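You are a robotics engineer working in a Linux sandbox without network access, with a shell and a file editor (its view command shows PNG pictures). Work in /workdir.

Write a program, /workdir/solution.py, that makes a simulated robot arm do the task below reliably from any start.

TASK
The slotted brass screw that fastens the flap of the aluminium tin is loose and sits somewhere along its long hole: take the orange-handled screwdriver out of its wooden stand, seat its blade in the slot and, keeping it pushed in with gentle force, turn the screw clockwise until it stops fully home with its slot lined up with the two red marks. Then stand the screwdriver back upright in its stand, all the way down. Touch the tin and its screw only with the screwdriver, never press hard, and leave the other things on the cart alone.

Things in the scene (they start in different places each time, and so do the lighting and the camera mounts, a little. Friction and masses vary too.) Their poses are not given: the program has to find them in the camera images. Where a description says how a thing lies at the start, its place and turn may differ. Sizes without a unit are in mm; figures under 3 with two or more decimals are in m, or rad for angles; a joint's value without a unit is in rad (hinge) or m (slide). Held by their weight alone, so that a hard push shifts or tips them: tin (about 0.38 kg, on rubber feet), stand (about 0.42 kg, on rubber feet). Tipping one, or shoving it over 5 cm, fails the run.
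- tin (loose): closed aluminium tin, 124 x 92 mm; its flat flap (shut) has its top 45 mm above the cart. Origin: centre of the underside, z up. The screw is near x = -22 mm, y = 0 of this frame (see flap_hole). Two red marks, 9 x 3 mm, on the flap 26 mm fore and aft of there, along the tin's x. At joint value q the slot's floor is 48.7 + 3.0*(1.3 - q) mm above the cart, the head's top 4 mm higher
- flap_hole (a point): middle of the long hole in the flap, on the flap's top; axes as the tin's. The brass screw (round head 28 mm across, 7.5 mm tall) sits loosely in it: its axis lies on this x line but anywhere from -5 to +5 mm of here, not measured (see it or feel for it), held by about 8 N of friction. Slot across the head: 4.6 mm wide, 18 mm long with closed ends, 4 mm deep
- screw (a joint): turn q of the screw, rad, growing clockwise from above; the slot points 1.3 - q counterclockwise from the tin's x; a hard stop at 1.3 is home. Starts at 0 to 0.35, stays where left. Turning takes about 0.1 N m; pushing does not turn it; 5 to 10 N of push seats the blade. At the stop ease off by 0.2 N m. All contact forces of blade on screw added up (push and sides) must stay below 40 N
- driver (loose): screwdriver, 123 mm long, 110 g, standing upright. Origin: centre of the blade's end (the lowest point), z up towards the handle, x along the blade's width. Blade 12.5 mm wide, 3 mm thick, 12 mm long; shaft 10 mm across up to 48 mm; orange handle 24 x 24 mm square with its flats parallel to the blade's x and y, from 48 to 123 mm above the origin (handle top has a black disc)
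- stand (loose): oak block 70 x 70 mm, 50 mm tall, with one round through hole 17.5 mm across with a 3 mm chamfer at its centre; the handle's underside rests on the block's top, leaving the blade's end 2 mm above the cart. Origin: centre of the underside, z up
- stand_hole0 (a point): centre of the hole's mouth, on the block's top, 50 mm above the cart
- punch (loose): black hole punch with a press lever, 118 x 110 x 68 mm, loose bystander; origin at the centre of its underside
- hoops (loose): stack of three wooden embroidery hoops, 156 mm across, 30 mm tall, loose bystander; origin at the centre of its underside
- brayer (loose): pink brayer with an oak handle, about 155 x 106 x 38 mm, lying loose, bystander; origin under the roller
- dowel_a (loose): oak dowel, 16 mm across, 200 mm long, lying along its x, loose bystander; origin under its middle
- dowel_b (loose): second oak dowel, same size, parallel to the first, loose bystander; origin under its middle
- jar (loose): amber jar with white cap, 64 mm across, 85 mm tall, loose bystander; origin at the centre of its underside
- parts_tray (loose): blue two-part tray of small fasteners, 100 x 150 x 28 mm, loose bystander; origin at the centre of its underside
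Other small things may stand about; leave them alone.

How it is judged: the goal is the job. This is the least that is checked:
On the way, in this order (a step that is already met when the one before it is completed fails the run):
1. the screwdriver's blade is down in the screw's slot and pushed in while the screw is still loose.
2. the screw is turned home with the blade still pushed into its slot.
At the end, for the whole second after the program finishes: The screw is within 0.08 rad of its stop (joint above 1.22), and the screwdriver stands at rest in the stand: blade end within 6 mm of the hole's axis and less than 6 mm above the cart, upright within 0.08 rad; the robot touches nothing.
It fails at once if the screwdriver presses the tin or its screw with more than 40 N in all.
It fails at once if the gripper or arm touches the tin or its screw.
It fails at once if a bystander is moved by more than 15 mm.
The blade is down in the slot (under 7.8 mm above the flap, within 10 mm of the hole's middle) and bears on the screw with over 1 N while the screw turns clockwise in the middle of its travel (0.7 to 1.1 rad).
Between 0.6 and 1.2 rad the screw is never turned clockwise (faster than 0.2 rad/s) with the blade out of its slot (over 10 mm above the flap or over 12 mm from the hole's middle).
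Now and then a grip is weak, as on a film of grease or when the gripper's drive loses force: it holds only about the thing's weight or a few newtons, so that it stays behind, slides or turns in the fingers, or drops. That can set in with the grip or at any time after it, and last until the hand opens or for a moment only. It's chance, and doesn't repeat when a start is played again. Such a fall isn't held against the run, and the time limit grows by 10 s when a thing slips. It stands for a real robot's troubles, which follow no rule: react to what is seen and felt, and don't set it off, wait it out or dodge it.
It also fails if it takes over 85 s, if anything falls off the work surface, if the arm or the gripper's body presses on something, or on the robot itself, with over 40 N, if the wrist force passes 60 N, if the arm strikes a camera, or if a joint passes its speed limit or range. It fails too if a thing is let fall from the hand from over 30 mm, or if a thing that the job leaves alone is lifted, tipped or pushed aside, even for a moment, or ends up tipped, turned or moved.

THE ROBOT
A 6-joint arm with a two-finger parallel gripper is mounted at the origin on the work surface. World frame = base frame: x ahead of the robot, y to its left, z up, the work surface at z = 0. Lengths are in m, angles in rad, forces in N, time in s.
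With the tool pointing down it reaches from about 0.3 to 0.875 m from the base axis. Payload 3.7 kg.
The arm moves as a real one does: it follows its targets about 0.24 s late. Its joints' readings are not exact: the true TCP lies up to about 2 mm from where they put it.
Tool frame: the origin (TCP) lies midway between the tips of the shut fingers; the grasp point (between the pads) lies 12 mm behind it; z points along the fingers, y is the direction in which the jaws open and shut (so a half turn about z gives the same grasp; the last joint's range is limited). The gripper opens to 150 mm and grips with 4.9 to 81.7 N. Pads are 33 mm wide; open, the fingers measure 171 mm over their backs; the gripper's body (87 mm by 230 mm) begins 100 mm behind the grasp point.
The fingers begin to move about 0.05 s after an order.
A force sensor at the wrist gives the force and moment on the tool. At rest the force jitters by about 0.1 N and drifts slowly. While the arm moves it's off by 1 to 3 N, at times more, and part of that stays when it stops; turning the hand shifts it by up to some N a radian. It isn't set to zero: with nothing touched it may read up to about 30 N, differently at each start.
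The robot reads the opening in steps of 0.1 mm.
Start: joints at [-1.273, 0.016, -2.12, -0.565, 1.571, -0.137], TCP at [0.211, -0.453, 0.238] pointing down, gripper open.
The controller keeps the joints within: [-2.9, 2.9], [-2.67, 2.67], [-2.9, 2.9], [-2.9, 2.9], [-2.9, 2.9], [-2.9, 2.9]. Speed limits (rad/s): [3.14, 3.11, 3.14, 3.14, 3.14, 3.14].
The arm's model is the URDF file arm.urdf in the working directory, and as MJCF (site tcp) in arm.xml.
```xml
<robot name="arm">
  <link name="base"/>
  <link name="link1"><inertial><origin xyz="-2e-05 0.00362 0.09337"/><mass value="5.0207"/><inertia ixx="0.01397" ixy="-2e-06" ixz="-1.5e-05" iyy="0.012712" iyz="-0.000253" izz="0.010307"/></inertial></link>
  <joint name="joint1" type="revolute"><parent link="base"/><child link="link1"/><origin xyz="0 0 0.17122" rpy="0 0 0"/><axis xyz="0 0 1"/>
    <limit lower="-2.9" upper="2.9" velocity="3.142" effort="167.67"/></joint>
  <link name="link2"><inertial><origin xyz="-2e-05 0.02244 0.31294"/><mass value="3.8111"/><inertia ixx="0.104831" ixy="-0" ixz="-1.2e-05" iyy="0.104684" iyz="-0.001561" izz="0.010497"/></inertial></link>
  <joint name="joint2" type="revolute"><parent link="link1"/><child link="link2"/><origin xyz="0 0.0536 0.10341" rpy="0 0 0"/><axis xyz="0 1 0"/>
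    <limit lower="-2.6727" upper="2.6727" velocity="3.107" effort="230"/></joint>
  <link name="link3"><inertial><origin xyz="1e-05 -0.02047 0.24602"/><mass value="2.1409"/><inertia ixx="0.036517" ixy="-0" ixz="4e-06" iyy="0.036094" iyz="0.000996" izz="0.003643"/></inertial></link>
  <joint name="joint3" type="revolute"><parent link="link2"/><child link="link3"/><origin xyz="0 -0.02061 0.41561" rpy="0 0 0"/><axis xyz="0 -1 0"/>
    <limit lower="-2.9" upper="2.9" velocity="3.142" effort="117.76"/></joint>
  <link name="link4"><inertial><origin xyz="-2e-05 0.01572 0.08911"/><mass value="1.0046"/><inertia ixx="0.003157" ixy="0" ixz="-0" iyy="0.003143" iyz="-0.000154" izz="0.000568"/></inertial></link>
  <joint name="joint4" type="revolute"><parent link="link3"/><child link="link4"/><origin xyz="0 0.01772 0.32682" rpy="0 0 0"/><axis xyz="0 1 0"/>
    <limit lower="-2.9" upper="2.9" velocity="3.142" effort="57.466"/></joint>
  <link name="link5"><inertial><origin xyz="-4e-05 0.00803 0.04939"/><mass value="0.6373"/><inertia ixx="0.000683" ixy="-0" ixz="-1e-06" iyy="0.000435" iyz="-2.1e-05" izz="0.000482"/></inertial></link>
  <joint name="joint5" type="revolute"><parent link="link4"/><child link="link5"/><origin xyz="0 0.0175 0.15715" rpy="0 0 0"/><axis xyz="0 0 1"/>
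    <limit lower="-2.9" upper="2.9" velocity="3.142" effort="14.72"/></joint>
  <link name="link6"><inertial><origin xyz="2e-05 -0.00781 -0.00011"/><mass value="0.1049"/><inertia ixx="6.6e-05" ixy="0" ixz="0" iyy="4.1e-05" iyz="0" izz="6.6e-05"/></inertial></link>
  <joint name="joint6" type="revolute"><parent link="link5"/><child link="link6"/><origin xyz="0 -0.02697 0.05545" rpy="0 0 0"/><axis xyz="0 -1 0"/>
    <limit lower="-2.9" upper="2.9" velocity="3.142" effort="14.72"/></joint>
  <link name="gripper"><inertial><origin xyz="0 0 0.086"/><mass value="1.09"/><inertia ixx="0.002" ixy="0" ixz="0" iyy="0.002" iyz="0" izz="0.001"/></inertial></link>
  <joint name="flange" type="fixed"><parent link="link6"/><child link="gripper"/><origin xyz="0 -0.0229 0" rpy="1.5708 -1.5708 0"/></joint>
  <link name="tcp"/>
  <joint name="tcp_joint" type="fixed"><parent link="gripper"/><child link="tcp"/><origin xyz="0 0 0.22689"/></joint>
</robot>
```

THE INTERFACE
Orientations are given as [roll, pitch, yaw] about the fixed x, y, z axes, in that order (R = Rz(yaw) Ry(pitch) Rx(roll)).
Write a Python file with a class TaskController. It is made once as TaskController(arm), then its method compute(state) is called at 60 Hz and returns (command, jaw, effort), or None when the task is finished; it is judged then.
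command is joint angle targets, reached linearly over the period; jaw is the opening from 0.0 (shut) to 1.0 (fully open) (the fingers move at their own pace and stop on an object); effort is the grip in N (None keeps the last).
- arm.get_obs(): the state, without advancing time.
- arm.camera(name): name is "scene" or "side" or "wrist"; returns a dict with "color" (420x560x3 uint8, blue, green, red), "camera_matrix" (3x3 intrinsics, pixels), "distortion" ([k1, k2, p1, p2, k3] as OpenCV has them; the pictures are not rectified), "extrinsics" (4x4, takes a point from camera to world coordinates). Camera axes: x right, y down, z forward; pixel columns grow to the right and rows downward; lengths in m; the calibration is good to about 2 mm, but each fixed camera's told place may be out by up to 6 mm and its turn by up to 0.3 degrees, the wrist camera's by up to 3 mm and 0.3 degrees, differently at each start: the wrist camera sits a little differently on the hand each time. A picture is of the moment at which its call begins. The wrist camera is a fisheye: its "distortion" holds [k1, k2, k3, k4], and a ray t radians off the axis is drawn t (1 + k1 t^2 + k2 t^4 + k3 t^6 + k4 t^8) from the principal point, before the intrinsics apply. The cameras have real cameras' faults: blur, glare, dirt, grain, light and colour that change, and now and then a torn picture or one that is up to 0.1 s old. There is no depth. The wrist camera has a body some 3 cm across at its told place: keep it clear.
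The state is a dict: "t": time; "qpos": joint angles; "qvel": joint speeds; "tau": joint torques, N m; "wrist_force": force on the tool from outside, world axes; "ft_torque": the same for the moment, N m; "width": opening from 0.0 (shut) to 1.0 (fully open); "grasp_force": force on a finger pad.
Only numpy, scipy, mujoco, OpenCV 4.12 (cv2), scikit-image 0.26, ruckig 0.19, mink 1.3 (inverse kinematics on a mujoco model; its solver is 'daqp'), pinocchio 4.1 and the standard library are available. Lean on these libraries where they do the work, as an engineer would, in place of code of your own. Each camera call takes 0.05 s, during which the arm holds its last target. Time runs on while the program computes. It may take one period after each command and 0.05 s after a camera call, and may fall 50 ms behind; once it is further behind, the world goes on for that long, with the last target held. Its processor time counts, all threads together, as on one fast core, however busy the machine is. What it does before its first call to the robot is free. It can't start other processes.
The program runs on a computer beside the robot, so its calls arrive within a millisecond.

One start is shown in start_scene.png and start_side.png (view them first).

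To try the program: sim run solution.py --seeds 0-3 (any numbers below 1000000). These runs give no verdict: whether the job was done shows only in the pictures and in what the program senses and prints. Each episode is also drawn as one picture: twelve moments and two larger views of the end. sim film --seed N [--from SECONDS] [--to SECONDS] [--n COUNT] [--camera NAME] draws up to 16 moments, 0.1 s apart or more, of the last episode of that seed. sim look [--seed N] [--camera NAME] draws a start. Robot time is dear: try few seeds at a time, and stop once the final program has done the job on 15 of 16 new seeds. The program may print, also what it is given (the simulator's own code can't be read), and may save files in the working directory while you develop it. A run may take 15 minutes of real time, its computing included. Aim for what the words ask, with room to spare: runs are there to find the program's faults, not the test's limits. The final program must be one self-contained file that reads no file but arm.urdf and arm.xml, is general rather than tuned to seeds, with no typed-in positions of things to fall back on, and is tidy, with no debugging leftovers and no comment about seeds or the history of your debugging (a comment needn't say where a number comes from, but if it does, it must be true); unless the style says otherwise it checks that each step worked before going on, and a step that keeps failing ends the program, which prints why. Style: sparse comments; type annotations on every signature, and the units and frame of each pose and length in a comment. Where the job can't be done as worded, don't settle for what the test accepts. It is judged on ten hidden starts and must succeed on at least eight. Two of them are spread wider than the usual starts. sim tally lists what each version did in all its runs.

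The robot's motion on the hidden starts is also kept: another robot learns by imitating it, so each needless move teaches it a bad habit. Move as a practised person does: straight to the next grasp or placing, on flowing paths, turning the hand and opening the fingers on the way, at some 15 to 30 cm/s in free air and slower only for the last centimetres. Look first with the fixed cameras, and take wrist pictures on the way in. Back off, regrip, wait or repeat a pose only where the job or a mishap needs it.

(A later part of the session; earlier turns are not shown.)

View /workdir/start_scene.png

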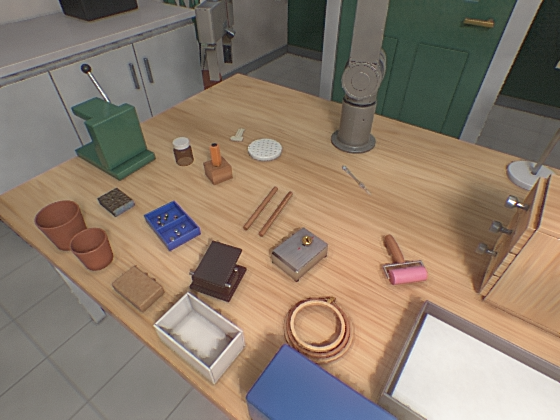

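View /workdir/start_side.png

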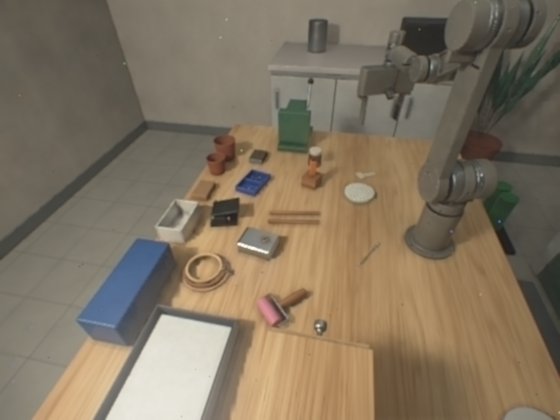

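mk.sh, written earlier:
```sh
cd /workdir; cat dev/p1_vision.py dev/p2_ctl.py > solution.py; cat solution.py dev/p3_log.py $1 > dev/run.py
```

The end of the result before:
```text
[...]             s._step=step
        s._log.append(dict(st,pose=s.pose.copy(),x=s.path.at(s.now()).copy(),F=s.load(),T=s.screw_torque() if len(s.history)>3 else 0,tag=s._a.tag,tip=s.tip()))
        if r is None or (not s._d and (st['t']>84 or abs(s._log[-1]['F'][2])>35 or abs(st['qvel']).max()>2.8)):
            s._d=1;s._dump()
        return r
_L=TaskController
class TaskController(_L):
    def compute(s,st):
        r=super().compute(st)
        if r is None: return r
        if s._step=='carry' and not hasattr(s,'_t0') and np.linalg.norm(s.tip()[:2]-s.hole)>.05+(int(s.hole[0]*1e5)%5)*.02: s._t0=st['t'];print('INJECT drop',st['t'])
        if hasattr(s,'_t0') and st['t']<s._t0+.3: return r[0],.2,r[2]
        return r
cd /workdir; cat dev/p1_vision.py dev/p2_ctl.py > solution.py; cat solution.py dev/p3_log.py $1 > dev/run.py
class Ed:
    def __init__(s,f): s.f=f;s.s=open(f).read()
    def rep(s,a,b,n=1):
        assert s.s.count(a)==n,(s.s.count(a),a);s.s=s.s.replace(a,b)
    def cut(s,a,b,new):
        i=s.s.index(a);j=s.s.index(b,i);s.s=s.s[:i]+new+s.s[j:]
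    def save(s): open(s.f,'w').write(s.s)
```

```bash
cd /workdir; sh dev/mk.sh; sim run dev/run.py --seeds 34-41 | grep -v drawn
```

```text
seed 34: ran (22.85 s, 0.07 s of it while the program computed)
  peaks (forces smoothed over 0.04 s; joint_speed as a share of its limit): {'wrist_N': 6.57, 'joint_speed': 0.52}
  printed:
     seated: depth 3.7 togo 1.00 graspyaw -0.79 blade 1.6 glint 0.05 n6 tip [  0.15   0.49 -68.66] [0.4  0.22]
     turned: home True left 0.000 past 0.303 push [2.62 3.37 4.85 8.12] side 3.6 T med 0.085 max 0.125
    21.6 s: the screw is home and the screwdriver is back in its stand.
     seen 7.8:(-0.2 -0.4 101) 8.1:(-0.2 -0.2 98) 8.2:(0.0 0.0 100) 8.3:(0.1 0.3 102) 8.5:(0.0 0.2 100) 8.6:(-0.0 0.3 100)
    LOG 1998040200 reach@0.2 grasp@3.8 carry@4.8 seat@9.0 turn@10.4 withdraw@14.0 stow@14.5 insert@17.8 let_go@20.3 leave@20.5 @21.5
seed 35: ran (25.56 s, 0.07 s of it while the program computed)
  peaks (forces smoothed over 0.04 s; joint_speed as a share of its limit): {'wrist_N': 12.03, 'joint_speed': 0.36}
  printed:
    9.7 s: the blade is on the head, feeling for the slot
    11.0 s: the blade is on the head, feeling for the slot
     seated: depth 4.3 togo 1.30 graspyaw 0.68 blade 0.0 glint 0.30 n3 tip [  0.41  -1.74 -68.69] [ 0.49 -0.31]
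     turned: home True left 0.000 past 0.290 push [ 2.36  4.4   7.9  10.15] side 2.9 T med 0.085 max 0.131
    24.3 s: the screw is home and the screwdriver is back in its stand.
     seen 7.7:(-0.2 -0.4 130) 7.8:(-0.0 0.0 129) 8.0:(0.0 0.0 129) 8.1:(-0.1 -0.1 131) 8.2:(-0.1 -0.0 130) 8.4:(0.1 -0.1 129) 8.5:(0.1 0.5 131) 18.2:(-2.5 0.5 1) 18.3:(-2.3 0.8 1)
    LOG 1998018737 reach@0.2 grasp@4.2 carry@5.3 seat@8.8 turn@12.9 withdraw@16.9 stow@17.3 insert@20.5 let_go@23.0 leave@23.2 @24.2
seed 36: ran (21.94 s, 0.07 s of it while the program computed)
  peaks (forces smoothed over 0.04 s; joint_speed as a share of its limit): {'wrist_N': 11.37, 'joint_speed': 0.51}
  printed:
     seated: depth 4.2 togo 1.23 graspyaw -0.79 blade 1.6 glint -0.02 n3 tip [ -0.2   -2.27 -68.7 ] [0.59 0.11]
     turned: home True left 0.000 past 0.282 push [ 2.45  3.98  8.07 12.82] side 3.4 T med 0.083 max 0.130
    20.6 s: the screw is home and the screwdriver is back in its stand.
     seen 7.4:(0.2 -0.0 122) 7.5:(0.1 -0.2 121) 7.6:(0.0 0.0 125) 7.8:(-0.0 -0.1 123) 7.9:(-0.2 -0.3 123) 8.0:(0.1 -0.3 123)
    LOG 1998068310 reach@0.2 grasp@3.6 carry@4.6 seat@8.4 turn@9.9 withdraw@13.8 stow@14.2 insert@16.8 let_go@19.4 leave@19.6 @20.6
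seed 37: ran (24.46 s, 0.07 s of it while the program computed)
  peaks (forces smoothed over 0.04 s; joint_speed as a share of its limit): {'wrist_N': 7.21, 'joint_speed': 0.38}
  printed:
     seated: depth 3.8 togo 1.05 graspyaw 0.47 blade 1.6 glint 0.05 n6 tip [  0.09  -0.2  -68.65] [ 0.44 -0.27]
     turned: home True left 0.000 past 0.296 push [2.34 4.12 6.99 8.84] side 3.2 T med 0.086 max 0.132
    23.2 s: the screw is home and the screwdriver is back in its stand.
     seen 8.9:(0.0 -0.4 106) 9.1:(0.0 -0.0 104) 9.2:(0.0 0.0 106) 9.3:(0.1 -0.0 103) 9.5:(-0.2 -0.8 106) 9.6:(0.1 -0.4 106) 16.1:(-1.5 1.3 1) 16.3:(-1.3 1.6 -3) 16.4:(-1.3 2.0 -1) 16.5:(-1.0 2.4 1)
    LOG 1998067616 reach@0.2 grasp@4.9 carry@5.9 seat@10.0 turn@11.4 withdraw@15.1 stow@15.6 insert@19.4 let_go@21.9 leave@22.1 @23.1
seed 38: ran (20.79 s, 0.06 s of it while the program computed)
  peaks (forces smoothed over 0.04 s; joint_speed as a share of its limit): {'wrist_N': 7.29, 'joint_speed': 0.23}
  printed:
     seated: depth 3.8 togo 1.16 graspyaw -0.16 blade 0.0 glint 0.22 n3 tip [  0.14  -1.45 -68.64] [0.44 0.07]
     turned: home True left 0.000 past 0.288 push [3.27 5.01 7.15 8.89] side 2.9 T med 0.085 max 0.128
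    19.5 s: the screw is home and the screwdriver is back in its stand.
     seen 6.0:(-0.7 -0.5 116) 6.1:(-0.3 -0.4 116) 6.3:(0.0 0.0 114) 6.4:(-0.1 -0.0 115) 6.5:(-0.2 -0.0 117) 6.7:(-0.3 -0.2 116) 13.7:(-1.6 -0.1 3)
    LOG 2041902249 reach@0.2 grasp@3.0 carry@4.1 seat@7.1 turn@8.5 withdraw@12.2 stow@12.7 insert@15.7 let_go@18.2 leave@18.4 @19.4
seed 39: ran (22.21 s, 0.06 s of it while the program computed)
  peaks (forces smoothed over 0.04 s; joint_speed as a share of its limit): {'wrist_N': 9.59, 'joint_speed': 0.65}
  printed:
     seated: depth 3.9 togo 1.23 graspyaw -0.58 blade 0.0 glint 0.24 n3 tip [  0.03  -2.3  -68.69] [ 0.45 -0.08]
     turned: home True left 0.000 past 0.303 push [1.99 3.17 6.11 8.34] side 5.2 T med 0.092 max 0.137
    20.9 s: the screw is home and the screwdriver is back in its stand.
     seen 7.7:(0.0 0.1 122) 7.8:(0.2 0.2 122) 8.0:(0.0 0.0 122) 8.1:(0.1 -0.1 123) 8.2:(0.2 0.4 123) 8.4:(0.4 0.8 125) 15.5:(-2.2 -1.6 3) 15.6:(-2.1 -1.7 4)
    LOG 2043070088 reach@0.2 grasp@4.4 carry@5.5 seat@8.7 turn@10.2 withdraw@14.2 stow@14.6 insert@17.1 let_go@19.7 leave@19.9 @20.9
seed 40: ran (22.11 s, 0.07 s of it while the program computed)
  peaks (forces smoothed over 0.04 s; joint_speed as a share of its limit): {'wrist_N': 11.07, 'joint_speed': 0.44}
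  printed:
     seated: depth 4.2 togo 1.28 graspyaw -0.10 blade 0.0 glint 0.27 n3 tip [  0.17   1.1  -68.67] [ 0.49 -0.21]
     turned: home True left 0.000 past 0.296 push [1.7  4.07 6.52 8.74] side 3.7 T med 0.092 max 0.130
    20.8 s: the screw is home and the screwdriver is back in its stand.
     seen 7.2:(0.2 0.2 130) 7.4:(0.1 0.1 129) 7.5:(0.0 0.0 129) 7.6:(-0.1 -0.0 128) 7.8:(-0.1 -0.1 128) 7.9:(-0.0 0.1 128) 15.1:(1.7 1.1 -6) 15.3:(1.9 1.2 -2)
    LOG 2044838513 reach@0.2 grasp@4.1 carry@5.2 seat@8.3 turn@9.8 withdraw@13.8 stow@14.3 insert@17.0 let_go@19.6 leave@19.8 @20.8
seed 41: ran (21.36 s, 0.07 s of it while the program computed)
  peaks (forces smoothed over 0.04 s; joint_speed as a share of its limit): {'wrist_N': 10.85, 'joint_speed': 0.36}
  printed:
     seated: depth 4.1 togo 1.09 graspyaw -0.47 blade 0.0 glint 0.47 n3 tip [  0.18  -0.73 -68.67] [0.65 0.1 ]
     turned: home True left 0.000 past 0.290 push [ 0.92  1.89  6.16 11.78] side 4.5 T med 0.091 max 0.136
    20.1 s: the screw is home and the screwdriver is back in its stand.
     seen 6.5:(-0.0 0.6 113) 6.6:(-0.1 0.1 110) 6.8:(0.0 0.0 109) 6.9:(-0.1 0.1 106) 7.0:(-0.1 0.2 109) 7.2:(-0.0 0.1 114) 14.2:(-0.3 -1.5 5)
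    LOG 2045398718 reach@0.2 grasp@3.5 carry@4.6 seat@7.5 turn@9.1 withdraw@12.8 stow@13.3 insert@16.3 let_go@18.8 leave@19.0 @20.0
8 run
```

```bash
cd /workdir; ls -lt data | head -16; cat dev/t1.py dev/t12.py; cat > dev/t13.py <<'E'
import pickle,glob,os
for f in sorted(glob.glob('data/s_*.pkl'),key=os.path.getmtime)[-14:-8]:
    L,P,K=pickle.load(open(f,'rb'));seq=[];last=''
    for l in L:
        s=l['tag'].split('/')[0]
        if s!=last: seq.append('%s@%.1f'%(s,l['t']));last=s
    print(f,' '.join(seq))
E
python3 dev/t13.py
```

```text
total 250868
-rw-r--r-- 1 agent agent 10924987 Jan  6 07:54 s_2045398718.pkl
-rw-r--r-- 1 agent agent 10813264 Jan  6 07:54 s_2044838513.pkl
-rw-r--r-- 1 agent agent 10675599 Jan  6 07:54 s_2043070088.pkl
-rw-r--r-- 1 agent agent 10902287 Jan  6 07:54 s_2041902249.pkl
-rw-r--r-- 1 agent agent 11810697 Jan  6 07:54 s_1998018737.pkl
-rw-r--r-- 1 agent agent 13047814 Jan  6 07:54 s_1998067616.pkl
-rw-r--r-- 1 agent agent 12554383 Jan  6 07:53 s_1998040200.pkl
-rw-r--r-- 1 agent agent 11376478 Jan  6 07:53 s_1998068310.pkl
-rw-r--r-- 1 agent agent 15402633 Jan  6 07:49 s_1645622723.pkl
-rw-r--r-- 1 agent agent 20700494 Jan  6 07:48 s_1645628803.pkl
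-rw-r--r-- 1 agent agent 19935887 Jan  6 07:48 s_1646013303.pkl
-rw-r--r-- 1 agent agent  6975205 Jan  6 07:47 s_1645666232.pkl
-rw-r--r-- 1 agent agent  4236634 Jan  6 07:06 start_1799219174817063999.pkl
-rw-r--r-- 1 agent agent  4236634 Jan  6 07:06 start_1799219174785476876.pkl
-rw-r--r-- 1 agent agent  4236634 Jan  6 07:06 start_1799219171518151379.pkl
import sys;sys.path.insert(0,'/workdir/dev')
from p1_vision import *
import pickle,glob,time
from v import tile
np.set_printoptions(precision=4,suppress=True,linewidth=150)
class A:
    def camera(s,n): return s.c
a=A();C=Cameras(a)
def V(c,n=None):
    if c['color'].shape[0]<300:
        im=np.zeros((420,560,3),np.uint8);im[90:290,160:400]=c['color'];c=dict(c,color=im)
    a.c=c;return C.take(n or c['name'])
yaws=np.radians(np.arange(-45,45,3))
if __name__=='__main__':
  L=[]
  for f in sorted(glob.glob('data/start_*.pkl')):
    D=pickle.load(open(f,'rb'));t=time.time();sc,si=V(D['scene'][0],'scene'),V(D['side'][0],'side')
    d,s=spot_driver(sc,si);b=spot_tin(sc,si);p,k=find_disc(sc,d,.125,.008);S=handle_turn_scores(sc,p,yaws)
    sc2=V(D['scene'][1],'scene');S2=handle_turn_scores(sc2,find_disc(sc2,d,.125,.008)[0],yaws)
    print(d,round(s,3),b[0],np.array(b[1:]),p-d,round(k,2),np.degrees(yaws[[S.argmax(),S2.argmax()]]),round(time.time()-t,2))
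  for f in sorted(glob.glob('data/ex_*.pkl')):
    log,pics=pickle.load(open(f,'rb'));sc,si=V(pics[0]),V(pics[1]);d,s=spot_driver(sc,si);b=spot_tin(sc,si);print(f,d,b)
    for c in pics:
        if c['name']!='wrist':continue
        v=V(c)
        if c['tag'] in('in','down') and np.linalg.norm(v.pose[:2,3]-d)<.2:
            t=time.time();p,k=find_disc(v,d,.125,.015);S=handle_turn_scores(v,p,yaws)
            print(c['tag'],v.pose[:3,3]-[*d,0],p*1e3,round(k,2),np.degrees(yaws[S.argmax()]).round(),(S.max()-S.mean()).round(3),round(time.time()-t,3))
        if c['tag'] in('carry','near') and np.linalg.norm(v.pose[:2,3]-b[0])<.2:
            t=time.time();r=find_screw(v,Screw(b[0],b[1]+1.1,b[1]),.012)
            print(c['tag'],v.pose[:3,3]-[*b[0],0],r and np.r_[r.xy*1e3,r.slot_yaw,r.tin_yaw],np.array(DBG[-1]),round(time.time()-t,3))
from t1 import *
L=[]
for f in sorted(glob.glob('data/s_*.pkl')):
    log,pics,keep=pickle.load(open(f,'rb'));S=[V(c) for c in pics if c['tag'].startswith('search') and c['name']!='wrist'][:2]
    if not S: continue
    r=spot_fallen([V(pics[0]),V(pics[1])],S);W=[V(c) for c in pics if c['tag'].startswith('retrieve')][:2]
    t=time.time();o=fit_fallen(W,r);print(f[-8:-4],r,o,time.time()-t)
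    for v in [S[0]]+W:
        u=v.project(r[:3]);n=50 if v is S[0] else 120;k=400/(2*n)
        im=cv2.resize(cv2.getRectSubPix(v.image,(2*n,2*n),tuple(map(float,u))),(400,400));im=cv2.convertScaleAbs(im,alpha=110/im.mean())
        if o:
            for d in (0,.048,.123): cv2.circle(im,tuple(((v.project(o[0]+d*o[1])-u)*k+200).astype(int).tolist()),3,(0,255,0),-1)
        cv2.putText(im,f[-8:-4],(2,14),0,.5,(0,255,0));L.append(im)
cv2.imwrite('pics/a.png',tile(L,3 if len(L)<13 else 6))
data/s_1645666232.pkl reach@0.2 grasp@4.0 carry@5.1 recover@6.5 search@6.7 retrieve@8.4
data/s_1646013303.pkl reach@0.2 grasp@4.1 carry@5.2 recover@6.5 search@6.7 retrieve@8.3 search@11.4 retrieve@13.0 search@15.9 retrieve@17.4 search@20.3 retrieve@21.9 search@24.8 retrieve@26.4 search@29.3 retrieve@30.9 search@33.8 retrieve@35.4 search@38.3 retrieve@39.9 @42.8
data/s_1645628803.pkl reach@0.2 grasp@4.8 let_go@5.3 reach@5.5 grasp@6.5 carry@7.6 recover@8.8 search@8.9 retrieve@10.6 stow@21.0 insert@22.0 let_go@26.5 leave@26.7 reach@29.1 grasp@30.7 let_go@31.3 reach@31.5 grasp@32.4 carry@33.4 seat@36.9 turn@38.6 withdraw@42.5 stow@43.1 insert@46.5 let_go@49.1 leave@49.3 @50.3
data/s_1645622723.pkl reach@0.2 grasp@4.1 carry@5.2 recover@6.5 search@6.7 retrieve@8.3 stow@19.8 insert@20.8 recover@34.6 stow@34.9 insert@36.0 recover@49.8 stow@50.1 insert@51.2 recover@65.0 stow@65.3 insert@66.4 recover@80.3 stow@80.5 insert@81.7
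```

```bash
cd /workdir; cat > dev/t14.py <<'E'
from t1 import *
log,pics,keep=pickle.load(open('data/s_1645622723.pkl','rb'))
print(keep)
for l in log[::20]:
    if l['t']<24.5 and (l['t']>11 or 4.2<l['t']<4.7): print('%.1f'%l['t'],l['tag'],l['pose'],l['tip'],l['F'].round(1),'%.1f'%(l['width']*150),l['grasp_force'].__round__(0))
W=[c for c in pics if c['tag'].startswith(('stow','insert')) and c['t']<36]
L=[cv2.convertScaleAbs(cv2.resize(c['color'],None,fx=2,fy=2),alpha=1.3) for c in W[::max(1,len(W)//6)][:6]]
cv2.imwrite('pics/a.png',tile(L,3))
E
cd dev; sed -i "s#'data/#'/workdir/data/#;s#'pics/#'/workdir/pics/#" t14.py; python3 t14.py; cd ..; sim film --seed 33 --from 20 --to 24 --n 4 --camera side
```

```text
{'pose': array([ 0.4794,  0.089 ,  0.1416, -1.399 ,  1.1705]), 'opening': 0.0, 'pad_middle': np.float64(-0.00043165474059060193), 'blade_yaw': 0.0, 'blade_known': False, 'screw_home': False, 'fallen': array([ 0.4885, -0.1628,  0.012 ,  1.309 ,  0.    ]), 'mount': array([[ 0.0001, -0.9753, -0.2209,  0.0719],
       [-1.    , -0.0001, -0.0003, -0.0178],
       [ 0.0002,  0.2209, -0.9753,  0.2074],
       [ 0.    ,  0.    ,  0.    ,  1.    ]]), 'hole': array([0.4792, 0.087 ]), 'handle_scores': array([ 0.031 ,  0.0501,  0.067 ,  0.081 ,  0.0914,  0.0978,  0.1   ,  0.0978,  0.0913,  0.0808,  0.0668,  0.0499,  0.0308,  0.0103, -0.0106,
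       -0.031 , -0.0501, -0.067 , -0.081 , -0.0914, -0.0978, -0.1   , -0.0978, -0.0913, -0.0808, -0.0668, -0.0499, -0.0308, -0.0103,  0.0106]), 'handle_yaw': np.float64(-0.4715322602276638), 'screw_seen': False, '_f0': np.float64(6.32895698725981), '_t0': 6.2083}
4.5 grasp/lift/watch/wait/until/tick [ 0.4864  0.0851  0.0707 -0.4715 -0.0013] [0.4863 0.0841 0.002 ] [-3.  -0.6 12.4] 23.7 80.0
11.2 retrieve/until/tick [ 0.4304 -0.2095  0.1523  1.3086  0.    ] [ 0.4304 -0.2095  0.1523] [0.1 0.1 6.2] 150.0 0.0
11.6 retrieve/until/tick [ 0.4253 -0.208   0.1519  1.3091 -0.0001] [ 0.4253 -0.208   0.1519] [0.1 0.1 6. ] 150.0 0.0
12.0 retrieve/until/tick [ 0.4265 -0.2069  0.15    1.3146 -0.0142] [ 0.4265 -0.2069  0.15  ] [ 0.  -0.1  6.4] 110.4 0.0
12.4 retrieve/until/tick [ 0.4425 -0.2042  0.1303  1.349  -0.1195] [ 0.4425 -0.2042  0.1303] [-0.1 -1.3  6.8] 51.5 0.0
12.7 retrieve/until/tick [ 0.4626 -0.1998  0.105   1.3944 -0.2575] [ 0.4626 -0.1998  0.105 ] [-0.3 -2.5  5.2] 33.0 0.0
13.0 retrieve/until/tick [ 0.4806 -0.196   0.0822  1.4341 -0.381 ] [ 0.4806 -0.196   0.0822] [-0.3 -4.2  5.5] 33.0 0.0
13.4 retrieve/until/tick [ 0.4862 -0.1916  0.0684  1.4453 -0.4124] [ 0.4862 -0.1916  0.0684] [-0.4 -4.8  6.1] 33.0 0.0
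13.7 retrieve/until/tick [ 0.4875 -0.1805  0.0446  1.4461 -0.4165] [ 0.4875 -0.1805  0.0446] [-0.3 -4.5  5.4] 33.0 0.0
14.0 retrieve/tick [ 0.4882 -0.173   0.0277  1.446  -0.4172] [ 0.4882 -0.173   0.0277] [ 0.  -0.1  0.3] 33.0 0.0
14.4 retrieve/tick [ 0.4889 -0.1716  0.0243  1.4464 -0.4161] [ 0.4889 -0.1716  0.0243] [-0.  -0.3  0.7] 33.0 0.0
14.7 retrieve/tick [ 0.489  -0.1689  0.0183  1.4462 -0.4166] [ 0.489  -0.1689  0.0183] [-0.1 -0.1  0.3] 33.0 0.0
15.0 retrieve/tick [ 0.4891 -0.1666  0.0133  1.4461 -0.4168] [ 0.4891 -0.1666  0.0133] [ 0.  -0.2  0.6] 33.0 0.0
15.4 retrieve/until/tick [ 0.4892 -0.1665  0.013   1.4461 -0.4168] [ 0.5008 -0.0771  0.0139] [ 0.1 -1.2  0.7] 23.5 80.0
15.7 retrieve/until/tick [ 0.488  -0.1656  0.0173  1.4449 -0.4184] [ 0.4998 -0.0762  0.0184] [ 0.   0.2 -1.1] 23.5 80.0
16.0 retrieve/until/tick [ 0.4893 -0.1666  0.0538  1.4461 -0.4168] [ 0.5009 -0.0772  0.0548] [ 0.  -0.1 -0.7] 23.5 80.0
16.4 retrieve/until/tick [ 0.4896 -0.1668  0.1026  1.4464 -0.4163] [ 0.5012 -0.0774  0.1035] [-0.1 -1.   0.4] 23.5 80.0
16.7 retrieve/until/tick [ 0.4896 -0.1668  0.1524  1.4463 -0.416 ] [ 0.5012 -0.0774  0.1533] [-0.2 -1.7  1.2] 23.5 80.0
17.0 retrieve/until/tick [ 0.4903 -0.1601  0.1928  1.3538 -0.4006] [ 0.5101 -0.0721  0.1923] [-0.2 -1.1  0.7] 23.9 15.0
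17.4 retrieve/until/tick [ 0.4895 -0.1277  0.199   0.9924 -0.3419] [ 0.5391 -0.0526  0.1932] [-0.5 -1.   1.1] 23.3 80.0
17.7 retrieve/until/tick [ 0.4881 -0.0842  0.1986  0.5144 -0.267 ] [ 0.5661 -0.0406  0.1862] [ 0.8  0.4 -1. ] 23.3 80.0
18.0 retrieve/until/tick [ 0.487  -0.04    0.199   0.0209 -0.1967] [ 0.5752 -0.0386  0.1803] [ 1.3 -0.1 -1.1] 23.3 80.0
18.4 retrieve/until/tick [ 0.4871  0.0038  0.1996 -0.4737 -0.128 ] [ 0.5641 -0.0362  0.1749] [ 1.1 -0.7 -0.5] 23.3 80.0
18.7 retrieve/until/tick [ 0.4872  0.0467  0.2014 -0.962  -0.0615] [ 0.5354 -0.0231  0.171 ] [ 0.7 -1.   0.4] 23.3 80.0
19.0 retrieve/until/tick [ 0.4861  0.0777  0.2013 -1.302   0.0036] [ 0.5077 -0.0022  0.1655] [ 0.4 -1.8 -0.5] 23.3 80.0
19.4 retrieve/until/tick [ 0.484   0.0866  0.1993 -1.3817  0.2301] [0.4972 0.0153 0.1458] [ 0.5 -2.7 -0.8] 23.3 80.0
19.7 retrieve/until/tick [ 0.4818  0.0876  0.1969 -1.3866  0.6737] [0.4892 0.0457 0.1174] [ 1.1 -5.8  1.9] 23.3 80.0
20.1 stow/watch/wait/until/tick [ 0.4857  0.0854  0.1984 -1.3922  1.1027] [0.4863 0.0798 0.1084] [  2.  -12.    2.9] 23.3 80.0
20.7 stow/watch/wait/until/tick [ 0.4798  0.0873  0.1651 -1.3988  1.169 ] [0.4793 0.0876 0.0749] [  2.1 -13.5   3. ] 23.3 80.0
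21.0 insert/press/tick [ 0.4797  0.0866  0.1492 -1.3969  1.1698] [0.4792 0.087  0.059 ] [-0.   0.2 -0.1] 23.3 80.0
21.4 insert/press/tick [ 0.4798  0.0865  0.1445 -1.397   1.1699] [0.4793 0.0869 0.0544] [-0.  -0.   0.1] 23.3 80.0
21.7 insert/press/tick [ 0.4797  0.0865  0.1404 -1.3974  1.17  ] [0.4792 0.0869 0.0503] [-0.1  0.2 -0. ] 23.3 80.0
22.0 insert/press/tick [ 0.4797  0.0866  0.1364 -1.3975  1.1701] [0.4792 0.0869 0.0462] [ 0.  -0.3  0.3] 23.3 80.0
22.4 insert/hop/until/tick [ 0.4801  0.0864  0.1346 -1.3975  1.1704] [0.4796 0.0868 0.0444] [-3.2  0.3 12.1] 23.3 80.0
22.7 insert/hop/until/tick [ 0.4795  0.0865  0.136  -1.4021  1.1716] [0.479  0.087  0.0458] [-0.1  0.3 -0.3] 23.3 80.0
23.0 insert/hop/until/tick [ 0.4802  0.0865  0.1412 -1.3956  1.1696] [0.4797 0.0868 0.051 ] [ 0.   0.3 -0.2] 23.3 80.0
23.4 insert/press/tick [ 0.4791  0.09    0.1414 -1.3975  1.1701] [0.4786 0.0904 0.0513] [ 0.   0.2 -0.1] 23.3 80.0
23.7 insert/press/tick [ 0.4791  0.0904  0.1388 -1.3954  1.1694] [0.4786 0.0907 0.0486] [-0.   0.1 -0.1] 23.3 80.0
24.0 insert/press/tick [ 0.4793  0.0905  0.1347 -1.3981  1.1704] [0.4788 0.0909 0.0445] [-2.1 -0.   8.4] 23.3 80.0
24.4 insert/hop/until/tick [ 0.4796  0.0906  0.1346 -1.3997  1.1707] [0.4791 0.091  0.0444] [-4.  -0.5 13.1] 23.3 80.0
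picture: /workdir/pics/part_4_33.png
```

View /workdir/pics/a.png

View /workdir/pics/part_4_33.png

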